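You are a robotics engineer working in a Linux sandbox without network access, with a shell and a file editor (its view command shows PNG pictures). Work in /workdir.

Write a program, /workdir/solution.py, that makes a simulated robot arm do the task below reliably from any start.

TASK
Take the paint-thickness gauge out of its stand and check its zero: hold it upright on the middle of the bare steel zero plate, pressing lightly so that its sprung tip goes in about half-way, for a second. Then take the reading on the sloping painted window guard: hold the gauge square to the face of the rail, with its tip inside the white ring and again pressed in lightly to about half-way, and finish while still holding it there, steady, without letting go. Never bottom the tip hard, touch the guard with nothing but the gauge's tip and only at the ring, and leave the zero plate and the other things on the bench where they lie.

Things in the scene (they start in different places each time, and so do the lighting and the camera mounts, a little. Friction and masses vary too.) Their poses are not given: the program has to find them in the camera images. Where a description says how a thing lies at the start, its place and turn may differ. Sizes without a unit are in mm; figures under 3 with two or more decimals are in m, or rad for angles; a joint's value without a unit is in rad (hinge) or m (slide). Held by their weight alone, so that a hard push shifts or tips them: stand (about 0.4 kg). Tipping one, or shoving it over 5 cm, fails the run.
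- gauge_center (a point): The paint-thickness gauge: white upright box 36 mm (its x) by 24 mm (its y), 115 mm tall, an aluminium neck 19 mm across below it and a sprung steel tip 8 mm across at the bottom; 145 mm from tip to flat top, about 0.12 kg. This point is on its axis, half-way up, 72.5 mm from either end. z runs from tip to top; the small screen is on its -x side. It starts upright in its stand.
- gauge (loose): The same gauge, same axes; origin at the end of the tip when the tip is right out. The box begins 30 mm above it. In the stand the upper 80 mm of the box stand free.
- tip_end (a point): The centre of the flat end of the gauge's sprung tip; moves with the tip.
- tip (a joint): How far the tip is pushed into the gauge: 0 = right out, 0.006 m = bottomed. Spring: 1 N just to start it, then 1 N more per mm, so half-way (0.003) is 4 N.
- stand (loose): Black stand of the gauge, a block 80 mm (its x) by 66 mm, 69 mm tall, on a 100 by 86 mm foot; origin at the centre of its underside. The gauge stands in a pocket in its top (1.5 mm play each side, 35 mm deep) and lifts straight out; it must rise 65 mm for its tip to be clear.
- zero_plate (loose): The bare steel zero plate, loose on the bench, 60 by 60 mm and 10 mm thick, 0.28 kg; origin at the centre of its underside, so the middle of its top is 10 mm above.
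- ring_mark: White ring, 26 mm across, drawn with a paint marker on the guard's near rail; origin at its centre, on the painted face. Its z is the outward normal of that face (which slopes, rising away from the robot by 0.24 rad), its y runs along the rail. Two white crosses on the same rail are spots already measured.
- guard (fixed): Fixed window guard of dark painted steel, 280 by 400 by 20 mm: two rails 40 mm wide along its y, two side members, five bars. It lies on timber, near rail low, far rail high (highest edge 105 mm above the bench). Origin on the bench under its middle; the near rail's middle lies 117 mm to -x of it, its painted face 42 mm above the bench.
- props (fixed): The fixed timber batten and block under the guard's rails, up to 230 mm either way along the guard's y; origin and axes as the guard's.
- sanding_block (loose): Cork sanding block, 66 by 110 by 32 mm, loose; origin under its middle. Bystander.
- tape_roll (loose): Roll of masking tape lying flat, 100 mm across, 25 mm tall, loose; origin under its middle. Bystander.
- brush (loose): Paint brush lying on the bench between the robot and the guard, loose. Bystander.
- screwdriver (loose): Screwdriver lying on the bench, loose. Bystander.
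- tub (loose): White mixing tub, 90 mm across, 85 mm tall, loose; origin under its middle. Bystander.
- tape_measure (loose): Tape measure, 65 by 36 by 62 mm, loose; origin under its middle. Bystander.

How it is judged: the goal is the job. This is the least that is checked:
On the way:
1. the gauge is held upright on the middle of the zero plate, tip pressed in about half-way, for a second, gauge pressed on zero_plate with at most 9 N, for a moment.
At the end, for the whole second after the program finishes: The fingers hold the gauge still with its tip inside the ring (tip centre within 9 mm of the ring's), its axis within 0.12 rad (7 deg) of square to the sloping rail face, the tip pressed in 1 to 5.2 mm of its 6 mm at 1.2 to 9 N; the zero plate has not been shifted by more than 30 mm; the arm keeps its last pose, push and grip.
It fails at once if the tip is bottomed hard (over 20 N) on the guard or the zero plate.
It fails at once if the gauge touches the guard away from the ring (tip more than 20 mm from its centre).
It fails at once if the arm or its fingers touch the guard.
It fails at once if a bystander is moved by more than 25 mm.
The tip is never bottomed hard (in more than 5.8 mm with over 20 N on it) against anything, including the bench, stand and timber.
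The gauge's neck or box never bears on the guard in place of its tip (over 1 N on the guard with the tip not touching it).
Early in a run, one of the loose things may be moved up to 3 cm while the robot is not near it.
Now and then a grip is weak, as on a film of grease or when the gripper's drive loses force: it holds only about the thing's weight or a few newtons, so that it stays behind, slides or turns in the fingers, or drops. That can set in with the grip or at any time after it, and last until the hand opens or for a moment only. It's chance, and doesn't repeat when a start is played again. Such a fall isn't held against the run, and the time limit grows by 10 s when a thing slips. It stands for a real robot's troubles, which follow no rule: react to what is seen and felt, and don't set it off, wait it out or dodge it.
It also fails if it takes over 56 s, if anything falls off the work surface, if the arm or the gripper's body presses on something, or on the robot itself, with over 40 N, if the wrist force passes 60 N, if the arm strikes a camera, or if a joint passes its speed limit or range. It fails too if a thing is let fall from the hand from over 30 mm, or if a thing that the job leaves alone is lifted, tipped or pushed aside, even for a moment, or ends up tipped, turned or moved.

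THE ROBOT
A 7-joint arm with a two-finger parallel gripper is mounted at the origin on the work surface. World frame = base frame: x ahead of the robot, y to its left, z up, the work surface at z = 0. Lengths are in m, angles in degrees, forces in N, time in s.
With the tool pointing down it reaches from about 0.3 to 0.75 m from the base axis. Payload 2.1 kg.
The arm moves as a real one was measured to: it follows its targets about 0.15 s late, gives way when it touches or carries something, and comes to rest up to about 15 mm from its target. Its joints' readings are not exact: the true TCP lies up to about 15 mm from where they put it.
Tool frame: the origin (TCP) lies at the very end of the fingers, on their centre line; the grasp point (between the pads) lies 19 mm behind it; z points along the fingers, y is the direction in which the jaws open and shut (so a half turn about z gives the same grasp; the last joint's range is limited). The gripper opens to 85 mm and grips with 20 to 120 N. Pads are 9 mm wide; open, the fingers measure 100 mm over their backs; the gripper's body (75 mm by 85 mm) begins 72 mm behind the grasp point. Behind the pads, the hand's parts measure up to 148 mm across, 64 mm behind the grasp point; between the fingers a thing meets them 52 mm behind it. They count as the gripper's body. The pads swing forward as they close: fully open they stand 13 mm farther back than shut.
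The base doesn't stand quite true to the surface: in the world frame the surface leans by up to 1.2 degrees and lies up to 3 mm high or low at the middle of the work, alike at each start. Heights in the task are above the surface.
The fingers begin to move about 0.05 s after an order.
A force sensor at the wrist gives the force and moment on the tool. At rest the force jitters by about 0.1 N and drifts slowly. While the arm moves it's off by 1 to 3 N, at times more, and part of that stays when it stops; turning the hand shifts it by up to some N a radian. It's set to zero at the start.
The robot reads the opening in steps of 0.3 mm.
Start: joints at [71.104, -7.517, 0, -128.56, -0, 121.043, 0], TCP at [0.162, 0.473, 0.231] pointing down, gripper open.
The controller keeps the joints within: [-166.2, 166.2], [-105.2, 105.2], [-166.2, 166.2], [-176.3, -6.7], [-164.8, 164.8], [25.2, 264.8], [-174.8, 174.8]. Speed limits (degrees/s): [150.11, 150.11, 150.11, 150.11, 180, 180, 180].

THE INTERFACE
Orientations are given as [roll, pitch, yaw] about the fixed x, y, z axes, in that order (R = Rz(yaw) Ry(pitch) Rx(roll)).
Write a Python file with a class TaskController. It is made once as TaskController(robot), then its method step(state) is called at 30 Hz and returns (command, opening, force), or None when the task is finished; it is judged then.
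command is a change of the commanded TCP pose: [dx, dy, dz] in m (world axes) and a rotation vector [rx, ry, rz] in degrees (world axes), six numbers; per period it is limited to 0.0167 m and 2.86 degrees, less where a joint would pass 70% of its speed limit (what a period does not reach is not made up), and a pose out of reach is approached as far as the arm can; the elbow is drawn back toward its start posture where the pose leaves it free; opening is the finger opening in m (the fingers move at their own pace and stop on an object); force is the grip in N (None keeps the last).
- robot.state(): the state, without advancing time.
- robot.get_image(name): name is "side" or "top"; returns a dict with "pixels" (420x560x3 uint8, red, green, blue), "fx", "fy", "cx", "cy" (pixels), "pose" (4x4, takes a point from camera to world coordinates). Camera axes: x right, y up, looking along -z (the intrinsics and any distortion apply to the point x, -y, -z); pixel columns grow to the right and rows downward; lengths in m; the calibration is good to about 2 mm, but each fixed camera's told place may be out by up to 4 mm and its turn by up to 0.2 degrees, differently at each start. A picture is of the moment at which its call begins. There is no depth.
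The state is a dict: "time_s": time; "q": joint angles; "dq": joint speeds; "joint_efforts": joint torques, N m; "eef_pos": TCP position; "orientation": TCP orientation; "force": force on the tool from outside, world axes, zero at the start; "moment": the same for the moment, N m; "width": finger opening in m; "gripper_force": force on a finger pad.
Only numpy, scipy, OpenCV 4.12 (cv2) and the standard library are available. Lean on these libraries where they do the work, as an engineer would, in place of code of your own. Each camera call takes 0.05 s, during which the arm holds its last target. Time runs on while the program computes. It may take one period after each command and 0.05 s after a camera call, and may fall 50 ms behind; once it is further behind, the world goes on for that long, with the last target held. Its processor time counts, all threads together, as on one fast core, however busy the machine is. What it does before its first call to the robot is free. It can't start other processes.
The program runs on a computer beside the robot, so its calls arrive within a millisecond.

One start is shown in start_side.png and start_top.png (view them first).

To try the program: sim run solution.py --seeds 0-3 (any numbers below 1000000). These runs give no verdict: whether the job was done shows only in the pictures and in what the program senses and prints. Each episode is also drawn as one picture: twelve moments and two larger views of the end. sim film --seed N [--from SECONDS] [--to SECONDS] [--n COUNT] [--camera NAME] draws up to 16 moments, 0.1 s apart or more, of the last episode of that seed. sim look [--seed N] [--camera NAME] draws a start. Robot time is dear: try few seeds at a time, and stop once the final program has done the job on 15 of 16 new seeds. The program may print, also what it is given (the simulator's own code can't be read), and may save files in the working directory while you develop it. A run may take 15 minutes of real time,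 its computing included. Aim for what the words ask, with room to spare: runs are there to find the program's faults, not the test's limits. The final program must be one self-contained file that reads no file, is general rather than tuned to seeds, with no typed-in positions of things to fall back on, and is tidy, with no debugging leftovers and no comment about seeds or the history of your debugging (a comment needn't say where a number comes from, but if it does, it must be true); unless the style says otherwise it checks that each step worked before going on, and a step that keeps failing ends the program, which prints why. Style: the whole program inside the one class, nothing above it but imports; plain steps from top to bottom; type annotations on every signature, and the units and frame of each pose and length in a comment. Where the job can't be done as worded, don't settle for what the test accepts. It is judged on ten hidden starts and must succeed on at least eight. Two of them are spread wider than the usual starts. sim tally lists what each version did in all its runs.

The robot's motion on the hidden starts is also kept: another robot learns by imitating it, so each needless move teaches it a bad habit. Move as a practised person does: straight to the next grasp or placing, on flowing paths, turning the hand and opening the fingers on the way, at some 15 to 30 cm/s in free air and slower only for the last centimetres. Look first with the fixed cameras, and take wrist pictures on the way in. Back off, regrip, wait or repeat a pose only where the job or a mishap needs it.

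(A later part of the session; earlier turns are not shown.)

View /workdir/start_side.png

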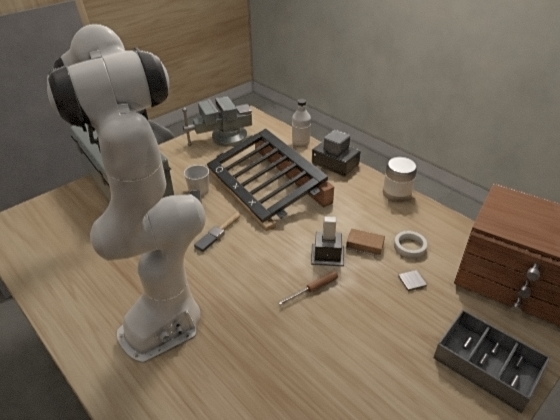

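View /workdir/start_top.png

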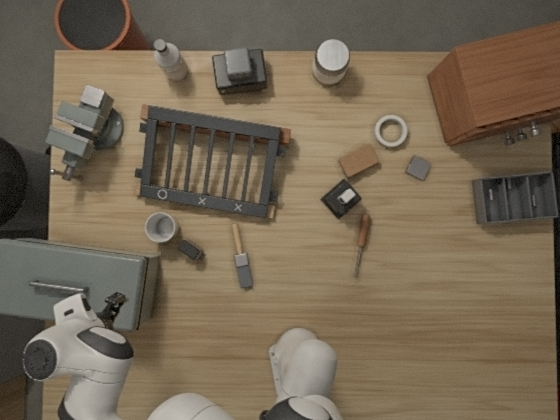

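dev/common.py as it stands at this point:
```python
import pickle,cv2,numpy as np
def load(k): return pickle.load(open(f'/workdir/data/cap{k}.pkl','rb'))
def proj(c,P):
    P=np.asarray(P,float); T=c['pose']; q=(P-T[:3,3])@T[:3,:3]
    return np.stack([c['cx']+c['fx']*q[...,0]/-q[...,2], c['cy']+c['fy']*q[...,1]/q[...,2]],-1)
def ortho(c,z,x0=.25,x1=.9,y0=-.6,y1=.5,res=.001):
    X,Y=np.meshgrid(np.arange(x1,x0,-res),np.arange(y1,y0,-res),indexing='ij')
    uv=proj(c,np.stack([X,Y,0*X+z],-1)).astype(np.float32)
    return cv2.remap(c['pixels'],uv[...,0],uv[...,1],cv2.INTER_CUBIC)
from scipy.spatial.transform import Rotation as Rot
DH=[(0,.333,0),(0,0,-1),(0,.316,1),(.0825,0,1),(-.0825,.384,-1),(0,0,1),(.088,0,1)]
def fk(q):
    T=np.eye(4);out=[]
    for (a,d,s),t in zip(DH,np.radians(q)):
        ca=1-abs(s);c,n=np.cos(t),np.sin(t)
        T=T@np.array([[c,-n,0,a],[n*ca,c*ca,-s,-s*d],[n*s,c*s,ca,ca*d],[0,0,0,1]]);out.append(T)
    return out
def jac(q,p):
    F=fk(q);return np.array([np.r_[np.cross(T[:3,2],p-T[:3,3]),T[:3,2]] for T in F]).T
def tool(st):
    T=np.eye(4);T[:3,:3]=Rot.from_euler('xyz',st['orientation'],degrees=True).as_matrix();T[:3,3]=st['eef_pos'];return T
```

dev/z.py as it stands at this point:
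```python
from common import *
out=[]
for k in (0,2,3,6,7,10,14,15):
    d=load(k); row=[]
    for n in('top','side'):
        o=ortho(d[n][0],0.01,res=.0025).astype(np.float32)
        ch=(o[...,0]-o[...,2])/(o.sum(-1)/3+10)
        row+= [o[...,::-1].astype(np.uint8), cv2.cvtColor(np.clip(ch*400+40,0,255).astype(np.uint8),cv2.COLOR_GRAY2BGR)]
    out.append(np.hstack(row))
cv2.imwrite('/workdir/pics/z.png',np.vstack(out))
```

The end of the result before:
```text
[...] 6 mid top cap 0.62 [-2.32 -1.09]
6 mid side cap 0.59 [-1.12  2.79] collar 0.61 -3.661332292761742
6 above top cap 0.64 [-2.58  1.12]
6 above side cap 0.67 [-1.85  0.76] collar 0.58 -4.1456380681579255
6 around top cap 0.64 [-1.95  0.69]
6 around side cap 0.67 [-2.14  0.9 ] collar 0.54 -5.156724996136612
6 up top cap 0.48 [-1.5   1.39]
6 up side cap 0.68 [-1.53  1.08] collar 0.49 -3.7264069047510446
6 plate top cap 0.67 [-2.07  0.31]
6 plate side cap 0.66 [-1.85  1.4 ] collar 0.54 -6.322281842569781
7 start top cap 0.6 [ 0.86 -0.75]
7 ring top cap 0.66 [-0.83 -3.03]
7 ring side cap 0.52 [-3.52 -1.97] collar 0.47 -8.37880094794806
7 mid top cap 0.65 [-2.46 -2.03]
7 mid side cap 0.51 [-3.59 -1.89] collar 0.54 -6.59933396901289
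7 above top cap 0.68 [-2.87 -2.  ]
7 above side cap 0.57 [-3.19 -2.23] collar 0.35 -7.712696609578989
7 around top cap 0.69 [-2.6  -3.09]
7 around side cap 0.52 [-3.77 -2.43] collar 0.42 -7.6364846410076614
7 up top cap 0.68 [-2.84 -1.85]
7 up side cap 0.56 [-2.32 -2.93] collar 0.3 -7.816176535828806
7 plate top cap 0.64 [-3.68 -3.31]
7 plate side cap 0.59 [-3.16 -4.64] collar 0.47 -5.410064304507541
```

```bash
cd /workdir; cat > dev/ba2.py <<'E'
from common import *
import sys
from scipy.optimize import approx_fprime
np.set_printoptions(precision=2,suppress=True,linewidth=190)
obs=pickle.load(open('data/obs.pkl','rb'))
def solve(sj=.004,scj=.005,spp=1.,sf=.003,verbose=True):
    # global: cap3, bench3, joints7, pp top2+f, pp side2+f ; per run: 7+6+6+6
    sg=np.r_[[.01]*3,.003,.012,.012,[scj]*7,spp,spp,sf,spp,spp,sf]; sr=np.r_[[sj]*7,([.0023]*3+[.0017]*3)*2,[.05]*6]
    G,Rn=len(sg),len(sr);sig=np.r_[sg,np.tile(sr,16)]
    def h(x,o):
        g,r=x[:G],x[G:];i,n,kind,d,c,z=o;k=int(n=='side');e=r[7+6*k:13+6*k]
        c=dict(c);T=c['pose'].copy();T[:3,3]+=e[:3];T[:3,:3]=Rot.from_rotvec(e[3:]).as_matrix()@T[:3,:3];c['pose']=T
        c['cx']+=g[13+3*k];c['cy']+=g[14+3*k];c['fx']*=1+g[15+3*k];c['fy']*=1+g[15+3*k]
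        if kind in('cap','collar'):
            q=d+np.degrees(r[:7]+g[6:13])
            p=(fk(np.r_[q[:6],0])[-1]@np.r_[g[:3]+[0,0,-.07],1] if kind=='cap' else fk(q)[-1]@[0,0,.14,1])[:3]
        else:
            p=d+np.r_[r[19+2*kind:21+2*kind],g[3]+g[4]*(d[0]-.5)+g[5]*d[1]]
        out=(proj(c,p)-z)/.25
        return out[:1] if kind=='collar' else out
    A=[];b=[];lab=[]
    for o in obs:
        x0=np.zeros(G+Rn);J=np.atleast_2d(approx_fprime(x0,h,1e-6,o));row=np.zeros((len(J),len(sig)));row[:,:G]=J[:,:G];row[:,G+Rn*o[0]:G+Rn*(o[0]+1)]=J[:,G:]
        A.append(row*sig);b.append(-h(x0,o));lab+=[(o[1],o[2],j) for j in range(len(J))]
    A=np.vstack(A);b=np.hstack(b);H=A.T@A+np.eye(len(sig));u=np.linalg.solve(H,A.T@b);x=u*sig;r=A@u-b;sd=np.sqrt(np.diag(np.linalg.inv(H)))*sig
    print('sj',sj,'scj',scj,spp,sf,'-2logL',(r@r+u@u+np.linalg.slogdet(H)[1]).round(1))
    if verbose:
        print('cap',x[:3]*1e3,sd[:3]*1e3,'bench',x[3:6]*1e3,sd[3:6]*1e3,'\njoints',x[6:13]*1e3,sd[6:13]*1e3,'\npp',x[13:19]*[1,1,1e3,1,1,1e3],sd[13:19]*[1,1,1e3,1,1,1e3])
        print({k:round(float(np.sqrt(np.mean([a*a for a,l in zip(r,lab) if l==k])))*.25,2) for k in sorted(set(lab),key=str)})
        print(x[G:].reshape(16,-1)[:8,:19]*1e3)
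solve()
for a in[(.001,.005,1,.003),(.002,.005,1,.003),(.003,.005,1,.003),(.002,1e-5,1,.003),(.002,.005,1e-3,1e-5),(.002,.005,2,.01)]: solve(*a,verbose=False)
solve(.002)
E
python3 dev/ba2.py
```

```text
sj 0.004 scj 0.005 1.0 0.003 -2logL 1456.0
cap [ 0.13  2.03 -2.01] [0.59 0.76 0.66] bench [-1.47 -2.86 -1.21] [1.3  3.27 1.42] 
joints [-0.94  3.32  6.49 -5.32 -2.81 -1.97  0.  ] [1.89 1.77 2.11 1.88 4.08 3.28 5.  ] 
pp [-0.64  0.65  0.38 -0.36 -0.29  0.99] [0.35 0.39 1.49 0.34 0.39 1.13]
{('side', 'cap', 0): 0.27, ('side', 'cap', 1): 0.15, ('side', 'collar', 0): 0.28, ('side', 0, 0): 0.11, ('side', 0, 1): 0.07, ('side', 1, 0): 0.06, ('side', 1, 1): 0.05, ('side', 2, 0): 0.1, ('side', 2, 1): 0.09, ('top', 'cap', 0): 0.14, ('top', 'cap', 1): 0.09, ('top', 0, 0): 0.11, ('top', 0, 1): 0.07, ('top', 1, 0): 0.07, ('top', 1, 1): 0.04, ('top', 2, 0): 0.06, ('top', 2, 1): 0.07}
[[-0.81  5.67  1.06 -1.81 -3.08 -3.3   0.   -3.82 -0.62 -2.71  0.42 -0.73  0.42  1.19  0.6   1.99 -0.64  2.2  -0.72]
 [ 1.7  -0.52  1.81  2.38 -0.36 -0.05  0.   -0.2  -1.14 -1.8  -0.32  0.09 -0.12  0.59 -1.17 -0.13 -0.85 -0.23 -0.41]
 [-1.84  1.11 -1.95 -0.09  0.39 -0.27  0.   -1.32 -0.06 -0.11  0.25  0.53  0.12 -0.16 -0.5  -0.14 -0.34  0.15  0.15]
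 [ 0.11  1.92  1.28 -2.23 -0.85  4.45  0.   -2.17  1.72 -1.5   1.19 -0.51 -0.79  0.37 -0.21  1.25  1.18  1.2   0.05]
 [ 0.18 -5.06  2.68 -0.93  3.1  -3.36  0.   -0.28  3.07  3.26 -0.38 -0.66 -1.81  1.99 -2.48 -0.84  1.62  0.34 -0.63]
 [-0.58  0.53 -1.94  0.62 -5.27 -0.92  0.    0.6  -0.84  1.77 -0.41  0.66 -0.1   1.02 -0.22 -2.21 -1.47 -1.27 -0.04]
 [ 0.82 -2.98  2.28  0.68  1.99 -0.39  0.    0.68  1.31  1.53  0.91  0.95 -1.6  -1.43 -2.24 -0.31  0.18 -1.42  1.39]
 [-0.19  1.45 -1.06 -2.01  2.28  2.58  0.    1.21 -0.41  1.57  0.55 -0.28  0.27  1.49  0.06  0.63 -0.86 -0.6  -0.8 ]]
sj 0.001 scj 0.005 1 0.003 -2logL 1466.8
sj 0.002 scj 0.005 1 0.003 -2logL 1454.3
sj 0.003 scj 0.005 1 0.003 -2logL 1453.4
sj 0.002 scj 1e-05 1 0.003 -2logL 1498.6
sj 0.002 scj 0.005 0.001 1e-05 -2logL 1453.8
sj 0.002 scj 0.005 2 0.01 -2logL 1462.7
sj 0.002 scj 0.005 1.0 0.003 -2logL 1454.3
cap [ 0.06  2.03 -2.08] [0.57 0.74 0.65] bench [-1.3  -2.92 -1.12] [1.29 3.26 1.41] 
joints [-0.87  3.56  6.88 -6.09 -2.81 -1.99  0.  ] [1.4  1.23 1.71 1.41 4.03 3.14 5.  ] 
pp [-0.71  0.63  0.54 -0.37 -0.29  1.06] [0.35 0.39 1.46 0.34 0.38 1.11]
{('side', 'cap', 0): 0.27, ('side', 'cap', 1): 0.15, ('side', 'collar', 0): 0.3, ('side', 0, 0): 0.12, ('side', 0, 1): 0.09, ('side', 1, 0): 0.07, ('side', 1, 1): 0.06, ('side', 2, 0): 0.1, ('side', 2, 1): 0.1, ('top', 'cap', 0): 0.14, ('top', 'cap', 1): 0.1, ('top', 0, 0): 0.12, ('top', 0, 1): 0.07, ('top', 1, 0): 0.08, ('top', 1, 1): 0.05, ('top', 2, 0): 0.07, ('top', 2, 1): 0.07}
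[[-0.14  4.08  0.48 -1.91 -0.55 -1.73  0.   -4.47 -0.66 -2.8   0.55 -1.06  0.54  0.78  0.98  2.7  -1.13  2.1  -0.64]
 [ 0.83 -0.32  0.88  0.81 -0.18  0.02  0.    0.37 -1.45 -2.31 -0.53 -0.11 -0.27  0.96 -1.36 -0.12 -1.03 -0.42 -0.66]
 [-0.9   0.51 -0.95 -0.17  0.19 -0.11  0.   -2.1  -0.01  0.21  0.37  0.79  0.36 -0.56 -0.46 -0.23 -0.26  0.37  0.37]
 [ 0.23  1.34  0.56 -0.83 -0.86  2.07  0.   -2.17  1.5  -1.03  1.53 -0.67 -0.9   0.47 -0.15  1.63  1.17  1.29  0.04]
 [ 0.32 -3.4   1.44  0.14  1.25 -1.38  0.    0.26  3.24  2.96 -0.46 -0.25 -1.99  2.06 -2.61 -1.49  1.88  0.26 -0.8 ]
 [-0.74  0.02 -1.25  0.79 -1.67  0.22  0.    0.51 -0.74  1.6  -0.34  0.78  0.14  0.98 -0.17 -2.07 -1.42 -1.14  0.15]
 [ 0.78 -2.53  1.1   1.06  0.58 -0.15  0.    0.97  1.35  1.2   0.81  1.23 -1.98 -1.33 -2.34 -1.03  0.44 -1.45  1.29]
 [-0.53  0.88 -1.16 -0.87  0.8   0.75  0.    1.06 -0.25  1.97  0.66 -0.48  0.51  1.45  0.08  0.9  -0.9  -0.68 -0.71]]
```

```bash
cd /workdir; cat > solution.py <<'E'
from collections import deque
from typing import Any, Callable, Generator, Optional, Sequence

import cv2
import numpy as np
from scipy.interpolate import BSpline
from scipy.linalg import block_diag
from scipy.optimize import approx_fprime
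from scipy.spatial.transform import Rotation


class TaskController:
    """Takes the gauge from its stand, zeroes it on the plate and holds it on the ring.

    The joint readings and the told camera poses are each out by about as much as the ring allows.
    So a Kalman filter estimates those errors together with the places of the things, from edge
    fits of the things, of the wrist and of the held gauge, and from where the tip touches.

    Lengths are in m, angles in rad, forces in N, times in s. A pose is a 4x4 matrix from a thing's
    own frame to the world frame, and a point is in the world frame, unless a comment says otherwise.
    A twist is a shift and a rotation vector (m, rad; world axes) about the origin of a pose.
    """

    Array = np.ndarray
    View = dict[str, Any]                      # a picture, its camera, and the joint readings at that moment
    Steps = Generator[None, None, Any]         # yields once per control period
    Outline = Callable[[View, Array], Array]   # (view, pose) -> visible edges: n pieces of 4 points

    # Shapes, as boxes (low corner, high corner; m) in each thing's own frame.
    GAUGE = [((-.018, -.012, .030), (.018, .012, .145))]
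    STAND = [((-.050, -.043, 0), (.050, .043, .006)), ((-.040, -.033, .006), (.040, .033, .069))]
    STOWED = [((-.018, -.012, .069), (.018, .012, .149))]  # the gauge's free part, stand frame
    PLATE = [((-.030, -.030, 0), (.030, .030, .010))]
    # The guard's frame here lies in its painted face, at the middle of the near rail.
    GUARD = [((-.02, -.2, -.02), (.02, .2, 0)), ((.22, -.2, -.02), (.26, .2, 0)),
             ((.02, -.2, -.02), (.22, -.17, 0)), ((.02, .17, -.02), (.22, .2, 0))]
    SLOPE = 0.24                                              # rad, of the guard's face
    HEIGHT = {"stand": 0.0, "plate": 0.0, "ring": 0.042}      # m above the bench, of each origin
    SEATED = 0.004                                            # m, tip above the bench in the stand
    GRASP = 0.085                                             # m, from the gauge's tip up to the TCP
    GRIP, PUSH, SPRING = 60.0, 4.0, 1000.0                    # N, N (tip half-way in), N/m

    # The arm: link length (m), offset (m) and sine of the twist of each joint (modified DH).
    LINKS = [(0, .333, 0), (0, 0, -1), (0, .316, 1), (.0825, 0, 1), (-.0825, .384, -1), (0, 0, 1), (.088, 0, 1)]
    TOOL = 0.2984                                             # m, from the last joint to the TCP
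    CAP = (0.0001, 0.0020, -0.0721)     # m, centre of the wrist's dark cap; last joint's frame at angle 0
    CAP_TILT, CAP_RADIUS = -0.18, 0.0335                      # rad about that frame's y, m
    LAG = 0.155                                               # s, of the arm behind its targets
    STICTION = np.radians([0, 0, 0, 0, 0.85, 0.7, 1.1])       # rad, joint error that friction holds

    # What the filter estimates.
    JOINTS = slice(0, 7)                                      # rad, true angles less readings
    CAMERA = {"top": slice(7, 13), "side": slice(13, 19)}     # twist from the told pose to the true one
    BENCH = slice(19, 22)                                     # height at (0.5, 0) in m; slopes along x, y
    PLACE = {"stand": slice(22, 24), "plate": slice(24, 26), "ring": slice(26, 28)}  # m, world x and y
    HOLD = slice(28, 32)                # gauge's shift (m) and turn about y (rad) in the hand, gauge axes

    def __init__(self, robot: Any) -> None:
        cv2.setNumThreads(1)
        self.robot = robot
        self.x = np.zeros(32)
        self.x[self.JOINTS] = [-.001, .0035, .0065, -.0055, -.003, -.002, 0]  # this arm's mean, by camera
        self.x[self.BENCH] = [-.0013, -.003, -.001]
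        spread = np.r_[[.004] * 7, ([.0023] * 3 + [.002] * 3) * 2, .0015, .004, .002, [.05] * 6, [.001] * 4]
        self.cov = np.diag(spread ** 2)
        self.yaw: dict[str, float] = {}                       # rad, of each thing about world z
        self.wood: dict[str, self.Array] = {}                 # the bench's brightness and warmth, per camera
        self.match: dict[tuple[str, str], float] = {}         # edge score of each thing in each camera
        self.state = robot.state()
        self.dt = 1 / 30
        self.target = self.hand()                             # pose wanted of the true TCP
        self.sent = self.links(np.radians(self.state["q"]))[-1]   # pose the robot has been told
        self.past = deque([(self.state["time_s"], self.target)], maxlen=12)
        self.forces = deque(maxlen=8)                         # the last wrist forces, world axes
        self.trim = np.zeros(6)                               # twist that cancels the arm's steady error
        self.slack = np.zeros(7)                              # rad, lead that takes up the joints' friction
        self.servo = 1.0                                      # 0 freezes trim and slack
        self.opening = 0.085
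        self.script = self.job()

    def step(self, state: dict[str, Any]) -> Optional[tuple[Array, float, float]]:
        self.dt = min(max(state["time_s"] - self.state["time_s"], 1 / 30), 0.1)
        self.state = state
        self.forces.append(np.array(state["force"]))
        try:
            next(self.script)
        except StopIteration:
            return None
        except RuntimeError as why:
            print(f"Stopped: {why}")
            return None
        return self.command(), self.opening, self.GRIP

    # ---------------------------------------------------------------- the job

    def job(self) -> Steps:
        self.survey()
        yield
        yield from self.pick()
        yield from self.carry("plate", 0.076)
        yield from self.press("plate", 1.2)
        yield from self.carry("ring", 0.065)
        yield from self.press("ring", 0.6)

    def survey(self) -> None:
        """Finds the stand, the plate and the ring in both fixed cameras."""
        views = self.shoot("top"), self.shoot("side")
        for name, find in (("ring", self.find_ring), ("stand", self.find_stand), ("plate", self.find_plate)):
            fits = find(*views)
            self.x[self.PLACE[name]] = fits[0][0][:2, 3]
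            self.yaw[name] = float(np.mean([self.heading(pose) for pose, _ in fits]))
            for view, (pose, score) in zip(views, fits):
                self.match[name, view["name"]] = score
                if score > 0.25:
                    self.sight(view, lambda x: self.thing(name, x), pose, 0.3)

    def pick(self) -> Steps:
        """Comes down over the gauge, sighting the wrist on the way, and grips it."""
        def grasp() -> np.ndarray:
            return self.thing("stand", self.x) @ self.pose((0, 0, self.SEATED)) @ np.linalg.inv(self.held(0 * self.x))

        def side() -> None:
            view = self.shoot("side")
            self.recheck(view, "stand")
            self.sight_wrist(view)

        def top() -> None:
            self.sight_wrist(self.shoot("top"))

        self.opening = 0.062
        here, there = self.target[:3, 3], grasp()[:3, 3]
        middle = (here + there + [0, 0, .13]) / 2
        middle[:2] *= max(1.0, 0.44 / np.linalg.norm(middle[:2]))  # swing clear of the robot's base
        yield from self.travel(grasp, [middle, there + [0, 0, .13], there + [0, 0, .05]], 0.08, 0.0,
                               [(.14, side), (.11, top), (.07, side), (.05, top)])
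        yield from self.settle(0.002, 0.8)
        self.servo = 0.0
        self.recheck(self.shoot("side"), "plate")
        for _ in range(45):
            self.opening = max(self.opening - 0.09 * self.dt, 0.0)
            yield
            if self.opening < 0.015 and self.state["gripper_force"] > 10:
                break
        self.servo = 1.0
        if not self.gripping():
            raise RuntimeError("the fingers missed the gauge")
        # The pads centre the gauge between them; otherwise it sits in the hand as it stood in the stand.
        self.forget(self.HOLD, [.01, .0003, .01, .02])
        stand = self.thing("stand", self.x)
        self.correct(lambda x: stand[:3, :3].T @ (self.gauge(self.joints(), x) @ [0, 0, .05, 1]
                                                  - self.thing("stand", x) @ [0, 0, .05 + self.SEATED, 1])[:3],
                     [.0012, .003, .0007])

    def carry(self, name: str, lift: float) -> Steps:
        """Lifts the gauge straight up by `lift` (m) and brings its tip to 10 mm over the plate or ring."""
        def look() -> None:
            view = self.shoot("side")
            if name == "plate":
                self.recheck(view, name)
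            self.sight_wrist(view)
            self.sight_gauge(view)

        def top() -> None:
            self.sight_wrist(self.shoot("top"))

        self.turn = self.heading(self.target) - self.yaw["plate"] if name == "plate" else 0.0
        here, there = self.target[:3, 3], self.over(name, .01)[:3, 3]
        up, out = np.array([0, 0, 1.0]), self.spot(name, self.x)[:3, 2]
        via = [here + (lift - .03) * up, here + (lift + .04) * up, there + .095 * out, there + .025 * out]
        yield from self.travel(lambda: self.over(name, .01), via, 0.03, lift,
                               [(.09, look), (.06, top), (.03, look), (.008, look)])

    def press(self, name: str, seconds: float) -> Steps:
        """Lowers the tip until it touches, pushes it half-way in and keeps it there for `seconds`."""
        normal = self.spot(name, self.x)[:3, 2]
        height = 0.01                                          # m, of the wanted tip over the face
        idle = float(np.mean(self.forces, axis=0) @ normal)    # N, what the sensor reads without contact
        while (push := self.state["force"] @ normal - idle) < 1.5:
            if height < -0.025:
                raise RuntimeError(f"the tip did not meet the {name}")
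            height -= 0.012 * self.dt
            self.target = self.over(name, height)
            yield
        self.servo = 0.0
        steady = 0.0
        for _ in range(180):
            yield
            push = np.mean(list(self.forces)[-3:], axis=0) @ normal - idle
            steady = steady + self.dt if abs(push - self.PUSH) < 0.8 else 0.0
            if steady > seconds:
                break
            self.target = self.moved(self.target, np.r_[normal * 2.0 * (push - self.PUSH) / self.SPRING * self.dt, 0, 0, 0])
        else:
            raise RuntimeError(f"the push on the {name} did not settle")
        self.servo = 1.0
        self.correct(lambda x: (np.linalg.inv(self.spot(name, x)) @ self.gauge(self.joints(), x))[2:3, 3] + .003, [.001])

    def gripping(self) -> bool:
        return 0.020 < self.state["width"] < 0.030

    # ---------------------------------------------------------------- motion

    def travel(self, goal: Callable[[], Array], via: Sequence[Array], speed: float, straight: float,
               looks: Sequence[tuple[float, Callable[[], None]]]) -> Steps:
        """Moves the TCP to the pose goal() on a spline that rounds the points `via`.

        It sets off at `speed` (m/s), turns the hand after the first `straight` m, and takes each of
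        the `looks` at its distance (m) from the end. What they change in goal() is blended in.
        """
        start, end = self.target, goal()
        corners = np.array([start[:3, 3], *via, end[:3, 3]])
        knots = np.r_[0, 0, np.linspace(0, 1, len(corners) - 1), 1, 1]
        path = BSpline(knots, corners, 2)(np.linspace(0, 1, 300))
        along = np.r_[0, np.cumsum(np.linalg.norm(np.diff(path, axis=0), axis=1))]
        length, turn = along[-1], self.twist(start, end)[3:]
        done, drift, looks = 0.0, np.zeros(6), list(looks)
        while done < length:
            if looks and length - done < looks[0][0]:
                looks.pop(0)[1]()
            limits = np.array([0.29, speed + 3.0 * done, 0.014 + 2.6 * (length - done)])
            done = min(done + self.dt * np.sum(limits ** -4) ** -0.25, length)
            share = np.clip((done - straight) / max(length - straight - 0.04, 0.01), 0, 1)
            drift += (self.twist(end, goal()) - drift) * min(6 * self.dt, 1)
            point = np.array([np.interp(done, along, axis) for axis in path.T])
            planned = np.r_[point - start[:3, 3], turn * share ** 2 * (3 - 2 * share)]
            self.target = self.moved(self.moved(start, planned), drift)
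            yield

    def settle(self, tolerance: float, seconds: float) -> Steps:
        """Waits up to `seconds` for the TCP to come within `tolerance` (m) of its target."""
        until = self.state["time_s"] + seconds
        while np.linalg.norm(self.twist(self.hand(), self.target)[:3]) > tolerance and self.state["time_s"] < until:
            yield

    def command(self) -> Array:
        """The change of the told pose (m, degrees; world axes) that makes the true TCP follow the target."""
        now = self.state["time_s"]
        frames = self.links(self.joints() + self.x[self.JOINTS])
        axes, origins = frames[:7, :3, 2], frames[:7, :3, 3]
        jacobian = np.vstack([np.cross(axes, frames[-1, :3, 3] - origins).T, axes.T])
        inverse = np.linalg.pinv(jacobian)
        advance = self.twist(self.past[-1][1], self.target)
        self.past.append((now + 1 / 30, self.target))
        times = [time for time, _ in self.past]
        index = np.interp(now - self.LAG, times, range(len(times)))
        before, after = self.past[int(index)][1], self.past[int(np.ceil(index))][1]
        error = self.twist(frames[-1], self.moved(before, self.twist(before, after) * (index % 1)))
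        self.trim = np.clip(self.trim + self.servo * 2.0 * self.dt * error, -0.04, 0.04)
        lead = inverse @ (6.0 * advance + self.servo * 5.0 * self.dt * error)
        self.slack = np.clip(self.slack + lead, -self.STICTION, self.STICTION)
        wanted = self.moved(self.target, self.trim + jacobian @ (self.slack - self.x[self.JOINTS]))
        change = self.twist(self.sent, wanted)
        change /= max(1.0, np.linalg.norm(change[:3]) / 0.0165, np.linalg.norm(change[3:]) / 0.049)
        self.sent = self.moved(self.sent, change)
        return np.r_[change[:3], np.degrees(change[3:])]

    # ---------------------------------------------------------------- where things are, for an estimate x

    def joints(self) -> Array:
        return np.radians(self.state["q"])

    def links(self, angles: Array) -> Array:
        """Poses of the seven joints and of the TCP."""
        frames, frame = [], np.eye(4)
        for (a, d, lean), c, s in zip(self.LINKS, np.cos(angles), np.sin(angles)):
            flat = 1 - abs(lean)
            frame = frame @ [[c, -s, 0, a], [s * flat, c * flat, -lean, -lean * d],
                             [s * lean, c * lean, flat, flat * d], [0, 0, 0, 1]]
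            frames.append(frame)
        return np.array(frames + [frame @ self.pose((0, 0, self.TOOL))])

    def hand(self) -> Array:
        """Pose of the true TCP now."""
        return self.links(self.joints() + self.x[self.JOINTS])[-1]

    def held(self, x: Array) -> Array:
        """Pose of the gauge in the tool frame."""
        shift, turn = x[self.HOLD][:3], x[self.HOLD][3]
        pads = 0.019                                           # m, from the TCP back to the grasp point
        return (np.diag([1, -1, -1, 1]) @ self.pose(shift + [0, 0, pads], pitch=turn)
                @ self.pose((0, 0, -pads - self.GRASP)))

    def gauge(self, readings: Array, x: Array) -> Array:
        return self.links(readings + x[self.JOINTS])[-1] @ self.held(x)

    def thing(self, name: str, x: Array) -> Array:
        """Pose of the stand, the plate or the ring."""
        place, (level, slope_x, slope_y) = x[self.PLACE[name]], x[self.BENCH]
        height = level + slope_x * (place[0] - 0.5) + slope_y * place[1] + self.HEIGHT[name]
        return self.pose((*place, height), self.yaw[name], -self.SLOPE if name == "ring" else 0.0)

    def spot(self, name: str, x: Array) -> Array:
        """Pose of the gauge when its tip just touches the middle of the plate or the ring."""
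        return self.thing(name, x) @ self.pose((0, 0, 0.010 if name == "plate" else 0.0), self.turn)

    def over(self, name: str, height: float) -> Array:
        """Pose of the TCP that holds the tip `height` (m) over that spot."""
        return self.spot(name, self.x) @ self.pose((0, 0, height)) @ np.linalg.inv(self.held(self.x))

    # ---------------------------------------------------------------- the filter

    def correct(self, residual: Callable[[Array], Array], noise: Sequence[float]) -> bool:
        """Kalman update toward residual(x) = 0. An outlier is refused."""
        error = residual(self.x)
        slope = np.atleast_2d(approx_fprime(self.x, residual, 1e-6))
        weight = np.linalg.inv(slope @ self.cov @ slope.T + np.diag(np.square(noise)))
        if error @ weight @ error > 20:
            return False
        gain = self.cov @ slope.T @ weight
        self.x = self.x - gain @ error
        self.cov = self.cov - gain @ slope @ self.cov
        return True

    def forget(self, part: slice, spread: Sequence[float]) -> None:
        self.cov[part, :] = self.cov[:, part] = 0
        self.cov[part, part] = np.diag(np.square(spread))

    def sight(self, view: View, model: Callable[[Array], Array], fitted: Array, noise: float,
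              axes: int = 2) -> bool:
        """Tells the filter that the origin of the pose model(x) shows where that of `fitted` does.

        `noise` is in pixels; with axes=1 only the pixel column counts.
        """
        pixel = self.project(view, fitted[:3, 3])

        def residual(x: np.ndarray) -> np.ndarray:
            camera = self.moved(view["told"], x[self.CAMERA[view["name"]]])
            return (self.project({**view, "pose": camera}, model(x)[:3, 3]) - pixel)[:axes]

        return self.correct(residual, [noise] * axes)

    def sight_wrist(self, view: View) -> None:
        """Measures the arm's error on the wrist's dark cap and, from the side, on the gripper's collar."""
        def cap(x: np.ndarray) -> np.ndarray:
            angles = np.r_[(view["q"] + x[self.JOINTS])[:6], 0]
            return self.links(angles)[6] @ self.pose(self.CAP, pitch=self.CAP_TILT)

        def rim(_: dict, pose: np.ndarray) -> np.ndarray:
            angle = np.linspace(0, 2 * np.pi, 80, endpoint=False).reshape(20, 4, 1)
            return pose[:3, 3] + self.CAP_RADIUS * (np.cos(angle) * pose[:3, 0] + np.sin(angle) * pose[:3, 1])

        def collar(x: np.ndarray) -> np.ndarray:
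            return self.links(view["q"] + x[self.JOINTS])[6] @ self.pose((0, 0, 0.14))

        def flanks(_: dict, pose: np.ndarray) -> np.ndarray:
            return self.cylinder_edges(view, pose, 0.0363, -0.015, 0.02)

        self.cov[self.JOINTS, self.JOINTS] += np.eye(7) * 0.0004 ** 2
        right, up = np.c_[view["pose"][:3, :2].T, np.zeros((2, 3))]
        fitted, score = self.fit(view, rim, cap(self.x), [(right * .014, 12), (up * .014, 12)])
        if score > 0.42:
            self.sight(view, cap, fitted, 0.4)
        if view["name"] == "side":
            fitted, score = self.fit(view, flanks, collar(self.x), [(right * .007, 8)])
            if score > 0.4:
                self.sight(view, collar, fitted, 0.5, axes=1)

    def sight_gauge(self, view: View) -> bool:
        """Measures where the held gauge is."""
        def at(height: float) -> Callable[[np.ndarray], np.ndarray]:
            return lambda x: self.gauge(view["q"], x) @ self.pose((0, 0, height))

        right, up, back = view["pose"][:3, :3].T
        middle = self.pose((0, 0, 0.05))
        fitted, score = self.fit(view, lambda v, pose: self.gauge_edges(v, pose @ np.linalg.inv(middle)), at(0.05)(self.x),
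                                 [(np.r_[right * .007, 0, 0, 0], 7), (np.r_[up * .007, 0, 0, 0], 7),
                                  (np.r_[0, 0, 0, back * .06], 3)])
        seen = score > 0.3 and self.sight(view, at(0.05), fitted, 0.35)
        if seen:
            self.sight(view, at(0.12), fitted @ self.pose((0, 0, 0.07)), 0.7, axes=1)
        return seen

    def recheck(self, view: View, name: str) -> None:
        """Follows the stand or the plate if it has been moved since it was last seen."""
        boxes = self.STAND + self.STOWED if name == "stand" else self.PLATE
        before = self.thing(name, self.x)
        fitted, score = self.fit_flat(view, boxes, before, 0.036, 0.3)
        shift = self.twist(before, fitted)
        if score > 0.75 * self.match[name, view["name"]] and np.linalg.norm(shift * [1, 1, 0, 0, 0, .04]) > 0.003:
            self.yaw[name] += shift[5]
            self.forget(self.PLACE[name], [0.05, 0.05])
            self.sight(view, lambda x: self.thing(name, x), fitted, 0.3)

    # ---------------------------------------------------------------- finding things

    def find_ring(self, top: View, side: View) -> list[tuple[Array, float]]:
        """The ring's pose and the guard's edge score, for each camera."""
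        cell = 0.006
        grid = self.grid((0.2, 1.0), (-0.4, 0.7), cell)
        grey, found = self.plan(top, self.grey(top), grid, 0.07), []
        for yaw in np.radians(np.arange(-45, 46, 3)):
            inner, frame, outer = (self.patch(.136 + m, .2 + m, yaw, cell, 46) for m in (-.035, 0, .02))
            score = self.average(grey, frame - inner) - (self.average(grey, inner) + self.average(grey, outer - frame)) / 2
            found.append((score.max(), yaw, grid.reshape(-1, 3)[score.argmax()]))
        _, yaw, centre = max(found, key=lambda entry: entry[0])
        guess = self.pose(centre, yaw) @ self.pose((-.117, 0, self.HEIGHT["ring"]), pitch=-self.SLOPE)
        fits = self.fit_both(top, side, self.GUARD, guess, 0.05)
        if fits[0][1] + fits[1][1] < 0.55:
            raise RuntimeError("the guard was not found")
        # A ring is brighter than the paint on either side of its line nearly all round; a cross is not.
        rail = self.grid((-.006, .0065), (-.185, .185), 0.001)  # m, guard frame
        angle = np.linspace(0, 2 * np.pi, 16, endpoint=False)
        spokes = np.c_[np.cos(angle), np.sin(angle), 0 * angle]
        score = np.zeros(rail.shape[:2])
        for view, (pose, _) in zip((top, side), fits):
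            inside, line, outside = (
                self.sample(view["light"], self.project(view, (rail.reshape(-1, 1, 3) + radius * spokes)
                                                        @ pose[:3, :3].T + pose[:3, 3]))
                for radius in (.005, .0118, .017))
            contrast = np.sort(line - (inside + np.median(outside, axis=1, keepdims=True)) / 2, axis=1)
            score += np.maximum(contrast[:, 1:11].mean(axis=1), 0).reshape(score.shape)
        self.dbg = score
        if score.max() < 0.04:
            raise RuntimeError("the ring was not found")
        peak = rail.reshape(-1, 3)[score.argmax()]
        weight = np.maximum(score - 0.6 * score.max(), 0) * (np.linalg.norm(rail - peak, axis=-1) < 0.005)
        ring = self.pose(np.average(rail.reshape(-1, 3), axis=0, weights=weight.ravel()))
        return [(pose @ ring, match) for pose, match in fits]

    def find_stand(self, top: View, side: View) -> list[tuple[Array, float]]:
        """The stand's pose and edge score for each camera: a white top over a dark block."""
        cell = 0.004
        grid = self.grid((0.2, 0.85), (-0.65, 0.45), cell)
        radius = np.hypot(*np.mgrid[-23:24, -23:24]) * cell
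        score = -self.average(self.plan(top, self.grey(top), grid, 0.03), (radius > .076) & (radius < .092))
        for view in (top, side):
            white, dark = (self.grey(view) * np.clip(3 * part, 0, 1) for part in (view["light"] - .55, .85 - view["light"]))
            score += self.average(self.plan(view, white, grid, 0.149), radius < .01)
            score += self.average(self.plan(view, dark, grid, 0.069), (radius > .02) & (radius < .034))
            score += self.average(self.plan(view, dark, grid, 0.02), radius < .038)
        boxes, found = self.STAND + self.STOWED, []
        for point in self.peaks(score, grid, 4):
            guess, _ = max((self.fit_flat(top, boxes, self.pose(point, yaw), 0.014, 0.14)
                            for yaw in np.radians(np.arange(-90, 90, 15))), key=lambda fit: fit[1])
            found.append(self.fit_both(top, side, boxes, guess, 0.06))
            if found[-1][0][1] + found[-1][1][1] > 0.75:
                break
        fits = max(found, key=lambda pair: pair[0][1] + pair[1][1])
        if fits[0][1] + fits[1][1] < 0.6:
            raise RuntimeError("the gauge's stand was not found")
        return fits

    def find_plate(self, top: View, side: View) -> list[tuple[Array, float]]:
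        """The plate's pose and edge score for each camera: a grey square with wood all round."""
        cell = 0.004
        grid = self.grid((0.2, 0.85), (-0.65, 0.45), cell)
        grey = sum(share * self.plan(view, self.grey(view), grid, 0.008) for view, share in ((top, .6), (side, .4)))
        yaws, scores = np.radians(np.arange(0, 90, 15)), []
        for yaw in yaws:
            inner, edge, outer = (self.patch(.03 + m, .03 + m, yaw, cell, 17) for m in (-.002, .004, .016))
            scores.append(self.average(grey, inner) - self.average(grey, outer - edge))
        found = []
        for point in self.peaks(np.max(scores, axis=0), grid, 3):
            here = np.array(scores)[:, (grid == point).all(axis=-1)]
            fits = self.fit_both(top, side, self.PLATE, self.pose(point, yaws[here.argmax()]), 0.16)
            found.append((here.max() + fits[0][1] + fits[1][1], fits))
        self.dbg2 = [round(float(f[0]), 2) for f in found]
        score, fits = max(found, key=lambda entry: entry[0])
        if score < 1.0:
            raise RuntimeError("the zero plate was not found")
        return fits

    # ---------------------------------------------------------------- edge fitting

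    def fit(self, view: View, outline: Outline, pose: Array, moves: Sequence[tuple[Array, int]]) -> tuple[Array, float]:
        """The pose near `pose` whose outline lies best on the picture's edges, and its score (0 to 1).

        Each move is a twist and a count: that many steps are tried either way, up to the whole twist.
        A second, finer pass follows.
        """
        coarse = [(twist / count, count) for twist, count in moves]
        for stage in (coarse, [(twist / 3, 4) for twist, _ in coarse]):
            edges = outline(view, pose)
            pixels, middles = self.project(view, edges), edges.mean(axis=1)
            run = pixels[:, -1] - pixels[:, 0]
            length = np.linalg.norm(run, axis=1) + 1e-9
            across = run[:, ::-1] * [-1, 1] / length[:, None]
            twists = np.array([twist for twist, _ in stage])
            nudged = middles + twists[:, None, :3] + np.cross(twists[:, None, 3:], middles - pose[:3, 3])
            rate = ((self.project(view, nudged) - self.project(view, middles)) * across).sum(axis=-1)
            trials = np.stack(np.meshgrid(*[np.arange(-n, n + 1) for _, n in stage]), axis=-1).reshape(-1, len(stage))
            shifts = np.rint(trials @ rate * 8).astype(int)    # eighths of a pixel, across each edge
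            reach = np.abs(shifts).max()
            offsets = np.arange(-reach - 5, reach + 6) / 8
            lines = (pixels[:, :, None] + offsets[:, None] * across[:, None, None]).reshape(-1, len(offsets), 2)
            profile = self.sample(view["colour"], lines).reshape(len(edges), 4, -1, 2).mean(axis=1)
            contrast = np.linalg.norm(profile[:, 10:] - profile[:, :-10], axis=-1)
            weight = np.minimum(length, 5)
            scores = (contrast / (contrast + 0.25))[np.arange(len(edges)), shifts + reach] @ weight / weight.sum()
            near = np.abs(trials - trials[scores.argmax()]).max(axis=1) <= 3
            best = np.average(trials, axis=0, weights=near * np.exp((scores - scores.max()) / 0.003))
            pose = self.moved(pose, best @ twists)
        return pose, float(scores.max())

    def fit_flat(self, view: View, boxes: Sequence, pose: Array, reach: float, turn: float) -> tuple[Array, float]:
        """Fits a thing that rests on the bench, within `reach` (m) and `turn` (rad) of `pose`."""
        unit, count = np.eye(6), round(reach / 0.0025)
        moves = [(unit[0] * reach, count), (unit[1] * reach, count), (unit[5] * turn, 4)]
        return self.fit(view, lambda v, p: self.box_edges(v, p, boxes), pose, moves)

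    def fit_both(self, top: View, side: View, boxes: Sequence, pose: Array, turn: float) -> list[tuple[Array, float]]:
        from_top = self.fit_flat(top, boxes, pose, 0.015, turn)
        return [from_top, self.fit_flat(side, boxes, from_top[0], 0.022, turn / 3)]

    def box_edges(self, view: View, pose: Array, boxes: Sequence, hiding: Sequence = ()) -> Array:
        """The edges of `boxes` that neither they nor the boxes `hiding` hide from the camera."""
        pieces = []
        for box in np.array(boxes, dtype=float):
            for axis, size in enumerate(box[1] - box[0]):
                if size < 0.011:
                    continue
                count = 4 * int(np.clip(round(size / 0.014), 1, 8))
                points = np.empty((4, count, 3))
                points[..., axis] = box[0, axis] + size * (0.05 + 0.9 * (np.arange(count) + 0.5) / count)
                points[..., axis - 1] = box[[0, 0, 1, 1], axis - 1, None]
                points[..., axis - 2] = box[[0, 1, 0, 1], axis - 2, None]
                pieces.append(points.reshape(-1, 4, 3))
        edges, solid = np.concatenate(pieces), np.array([*boxes, *hiding], dtype=float)
        middles = edges.mean(axis=1)[:, None]
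        rays = (view["pose"][:3, 3] - pose[:3, 3]) @ pose[:3, :3] - middles
        low, high = (solid[:, 0] + 2e-4 - middles) / rays, (solid[:, 1] - 2e-4 - middles) / rays
        enter, leave = np.minimum(low, high).max(axis=-1), np.maximum(low, high).min(axis=-1)
        return edges[~(leave > np.maximum(enter, 0)).any(axis=1)] @ pose[:3, :3].T + pose[:3, 3]

    def cylinder_edges(self, view: View, pose: Array, radius: float, low: float, high: float) -> Array:
        """The two flanks of a cylinder that runs from `low` to `high` (m) along the pose's z."""
        aside = np.cross(pose[:3, 2], view["pose"][:3, 3] - pose[:3, 3])
        aside *= radius / np.linalg.norm(aside)
        axis = pose[:3, 3] + np.linspace(low, high, 4 * int(np.ceil((high - low) / 0.012))).reshape(-1, 4, 1) * pose[:3, 2]
        return np.concatenate([axis - aside, axis + aside])

    def gauge_edges(self, view: View, pose: Array) -> Array:
        """The held gauge's edges that the hand leaves in sight."""
        fingers = [((-.007, .012, .085), (.007, .022, .13)), ((-.007, -.022, .085), (.007, -.012, .13)),
                   ((-.018, -.06, .13), (.018, .06, .25))]     # m, gauge frame
        return np.concatenate([self.box_edges(view, pose, self.GAUGE, fingers),
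                               self.cylinder_edges(view, pose, 0.0095, 0.008, 0.022)])

    # ---------------------------------------------------------------- pictures

    def shoot(self, name: str) -> View:
        """A picture with its brightness and warmth (red less blue) as shares of the wooden bench's."""
        readings = np.radians(self.robot.state()["q"])
        view = dict(self.robot.get_image(name), name=name, q=readings)
        colour = cv2.transform(view["pixels"].astype(np.float32), np.array([[1 / 3, 1 / 3, 1 / 3], [1, 0, -1]]))
        if name not in self.wood:
            self.wood[name] = np.median(colour[120:300:3, 180:450:3], axis=(0, 1))
        view["colour"] = cv2.transform(colour, np.diag([1.0, 0.6] / self.wood[name]))
        view["light"] = np.ascontiguousarray(view["colour"][..., 0])
        view["told"] = np.array(view["pose"])
        view["pose"] = self.moved(view["told"], self.x[self.CAMERA[name]])
        return view

    def grey(self, view: View) -> Array:
        """1 where the picture has no colour, 0 where it is as warm as the wood."""
        return np.clip(2 - view["colour"][..., 1] / np.maximum(view["light"], 0.75) / 0.24, 0, 1)

    def project(self, view: View, points: Array) -> Array:
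        """Pixel column and row of world points."""
        local = (points - view["pose"][:3, 3]) @ view["pose"][:3, :3]
        return local[..., :2] / local[..., 2:] * [-view["fx"], view["fy"]] + [view["cx"], view["cy"]]

    def sample(self, image: Array, pixels: Array) -> Array:
        return cv2.remap(image, pixels.astype(np.float32), None, cv2.INTER_LINEAR, borderMode=cv2.BORDER_REPLICATE)

    def grid(self, xs: tuple[float, float], ys: tuple[float, float], cell: float) -> Array:
        x, y = np.meshgrid(np.arange(*xs, cell), np.arange(*ys, cell), indexing="ij")
        return np.stack([x, y, 0 * x], axis=-1)

    def plan(self, view: View, image: Array, grid: Array, height: float) -> Array:
        """The image as a map of the level plane at `height` (m, world z)."""
        return self.sample(image, self.project(view, grid + [0, 0, height]))

    def patch(self, half_x: float, half_y: float, yaw: float, cell: float, cells: int) -> Array:
        """Mask of a turned rectangle (half sizes in m), `cells` map cells either way from its middle."""
        x, y = np.mgrid[-cells:cells + 1, -cells:cells + 1] * cell
        c, s = np.cos(yaw), np.sin(yaw)
        return np.clip(0.5 - np.maximum(abs(c * x + s * y) - half_x, abs(c * y - s * x) - half_y) / cell, 0, 1)

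    def average(self, image: Array, mask: Array) -> Array:
        return cv2.filter2D(image, -1, (mask / mask.sum()).astype(np.float32))

    def peaks(self, score: Array, grid: Array, count: int) -> list[Array]:
        """The best-scoring map points within the arm's reach, 6 cm or more apart."""
        score, points = np.where(np.linalg.norm(grid, axis=-1) < 0.82, score, -np.inf), []
        for _ in range(count):
            points.append(grid.reshape(-1, 3)[score.argmax()])
            score[np.linalg.norm(grid - points[-1], axis=-1) < 0.06] = -np.inf
        return points

    # ---------------------------------------------------------------- poses

    def pose(self, point: Sequence[float], yaw: float = 0.0, pitch: float = 0.0) -> Array:
        """The pose at `point`, turned by Rz(yaw) Ry(pitch)."""
        c, s, cp, sp = np.cos(yaw), np.sin(yaw), np.cos(pitch), np.sin(pitch)
        return np.array([[c * cp, -s, c * sp, point[0]], [s * cp, c, s * sp, point[1]],
                         [-sp, 0, cp, point[2]], [0, 0, 0, 1]])

    def heading(self, pose: Array) -> float:
        return float(np.arctan2(-pose[0, 1], pose[1, 1])) if pose[2, 2] > 0 else float(np.arctan2(pose[0, 1], -pose[1, 1]))

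    def twist(self, start: Array, end: Array) -> Array:
        return np.r_[end[:3, 3] - start[:3, 3], Rotation.from_matrix(end[:3, :3] @ start[:3, :3].T).as_rotvec()]

    def moved(self, pose: Array, twist: Array) -> Array:
        result = np.eye(4)
        result[:3, :3] = cv2.Rodrigues(twist[3:])[0] @ pose[:3, :3]
        result[:3, 3] = pose[:3, 3] + twist[:3]
        return result
E
cat > dev/off.py <<'E'
import sys,time; sys.path.insert(0,'/workdir')
from common import *; from solution import TaskController
np.set_printoptions(precision=2,suppress=True,linewidth=190)
class Fake:
    def __init__(s,d): s.d=d
    def state(s): return s.d['state']
    def get_image(s,n): return s.d[n][0]
if __name__=='__main__':
  tiles=[]
  for k in range(int(sys.argv[1]),int(sys.argv[2])):
    d=load(k);c=TaskController(Fake(d));t=time.time()
    try: c.survey()
    except RuntimeError as e: print(k,e);continue
    t=time.time()-t
    sc=c.dbg.max(0);i=sc.argmax();sec=sc[abs(np.arange(len(sc))-i)>15].max()
    print(k,round(t,2),c.x[22:28]*1e3,np.degrees(list(c.yaw.values())),np.array(list(c.match.values())),'ring',round(sc.max(),2),round(sec,2),np.unravel_index(c.dbg.argmax(),c.dbg.shape)[0]-6,c.dbg2)
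    for n in('top','side'):
        v=c.shoot(n);T=c.thing('ring',c.x);G=c.grid((-.025,.025),(-.025,.025),.00025)
        im=c.sample(v['pixels'],c.project(v,G@T[:3,:3].T+T[:3,3]))[:,:,::-1].copy();cv2.circle(im,(100,100),52,(0,255,0));tiles.append(im)
  while len(tiles)%8: tiles.append(0*im)
  cv2.imwrite('pics/z.png',np.vstack([np.hstack(tiles[i:i+8]) for i in range(0,len(tiles),8)]))
E
python3 dev/off.py 0 16
```

View /workdir/pics/z.png

```text
0 0.36 [ 520.17 -204.13  386.77 -299.16  509.36   71.57] [-11.59  11.74  75.23] [0.41 0.44 0.47 0.47 0.51 0.49] ring 0.55 0.07 3 [1.89, 1.2, 1.27]
1 0.35 [ 458.6  -378.1   480.36 -131.23  477.26  225.02] [ 9.84 13.6   8.06] [0.43 0.43 0.45 0.42 0.39 0.49] ring 0.24 0.05 -1 [1.69, 1.23, 1.06]
2 0.34 [ 405.23 -236.21  536.68 -179.65  530.73  428.63] [ -9.53 -30.16  11.97] [0.45 0.52 0.5  0.44 0.36 0.34] ring 0.42 0.06 -2 [1.53, 1.42, 1.14]
3 0.35 [ 585.12 -330.37  580.29 -183.42  459.13   43.95] [ 1.65 52.26 64.35] [0.42 0.56 0.45 0.48 0.33 0.53] ring 0.46 0.07 0 [1.63, 1.27, 1.01]
4 0.34 [ 411.32 -185.27  590.7  -335.58  572.51  341.22] [-9.97 10.03 70.43] [0.35 0.35 0.49 0.47 0.4  0.48] ring 0.45 0.05 1 [1.76, 1.29, 0.95]
5 0.35 [ 570.15 -284.9   420.21 -343.6   541.56  236.58] [-5.17 13.92 39.29] [0.41 0.44 0.5  0.48 0.42 0.5 ] ring 0.59 0.08 1 [1.86, 1.26, 1.07]
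6 0.35 [ 501.35 -429.46  529.   -242.3   504.22  334.47] [-3.17 12.29 68.69] [0.37 0.42 0.45 0.5  0.49 0.47] ring 0.7 0.07 0 [1.9, 1.29, 0.96]
7 0.36 [ 446.39 -205.15  594.62 -402.13  478.09  311.65] [ -6.45 -55.46  73.79] [0.37 0.39 0.48 0.43 0.39 0.62] ring 0.5 0.05 3 [1.95, 1.36, 0.95]
8 0.35 [ 379.39 -301.37  430.96  -93.51  428.27  195.43] [  6.14 -43.89  54.07] [0.39 0.37 0.45 0.47 0.5  0.45] ring 0.51 0.05 2 [1.82, 1.06, 1.08]
9 0.35 [ 477.78 -151.9   412.52 -383.89  467.44  374.53] [ 1.79 17.67 64.51] [0.43 0.41 0.51 0.44 0.42 0.46] ring 0.21 0.05 1 [1.74, 1.21, 0.97]
10 0.35 [ 498.62 -174.61  503.92 -404.32  555.18  200.95] [ -8.61 -11.47  55.42] [0.4  0.37 0.48 0.4  0.42 0.44] ring 0.34 0.06 2 [1.81, 1.22, 0.95]
11 0.35 [ 410.38 -292.97  442.08 -440.31  419.82  138.75] [-10.88  -6.03  55.55] [0.37 0.35 0.48 0.4  0.4  0.45] ring 0.57 0.05 0 [1.8, 0.98, 0.97]
12 0.34 [ 596.03 -285.39  492.81  -68.47  407.5   225.59] [ -7.57 -29.36  26.67] [0.43 0.43 0.42 0.49 0.46 0.49] ring 0.66 0.1 1 [1.81, 0.95, 1.1]
13 0.35 [ 432.76 -209.01  572.   -274.28  557.44  344.29] [-6.06 40.05 47.29] [0.39 0.47 0.44 0.48 0.4  0.46] ring 0.25 0.06 -1 [1.71, 1.32, 1.17]
14 0.35 [ 590.43 -326.06  493.81 -152.76  521.35  176.85] [ 8.92 -9.06  4.87] [0.37 0.42 0.45 0.46 0.5  0.5 ] ring 0.73 0.08 0 [1.9, 1.2, 0.95]
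15 0.34 [ 459.02 -241.6   479.25 -364.    536.9   247.91] [-11.01   4.27  68.73] [0.33 0.41 0.37 0.47 0.64 0.52] ring 0.55 0.06 2 [2.02, 1.2, 1.03]
```

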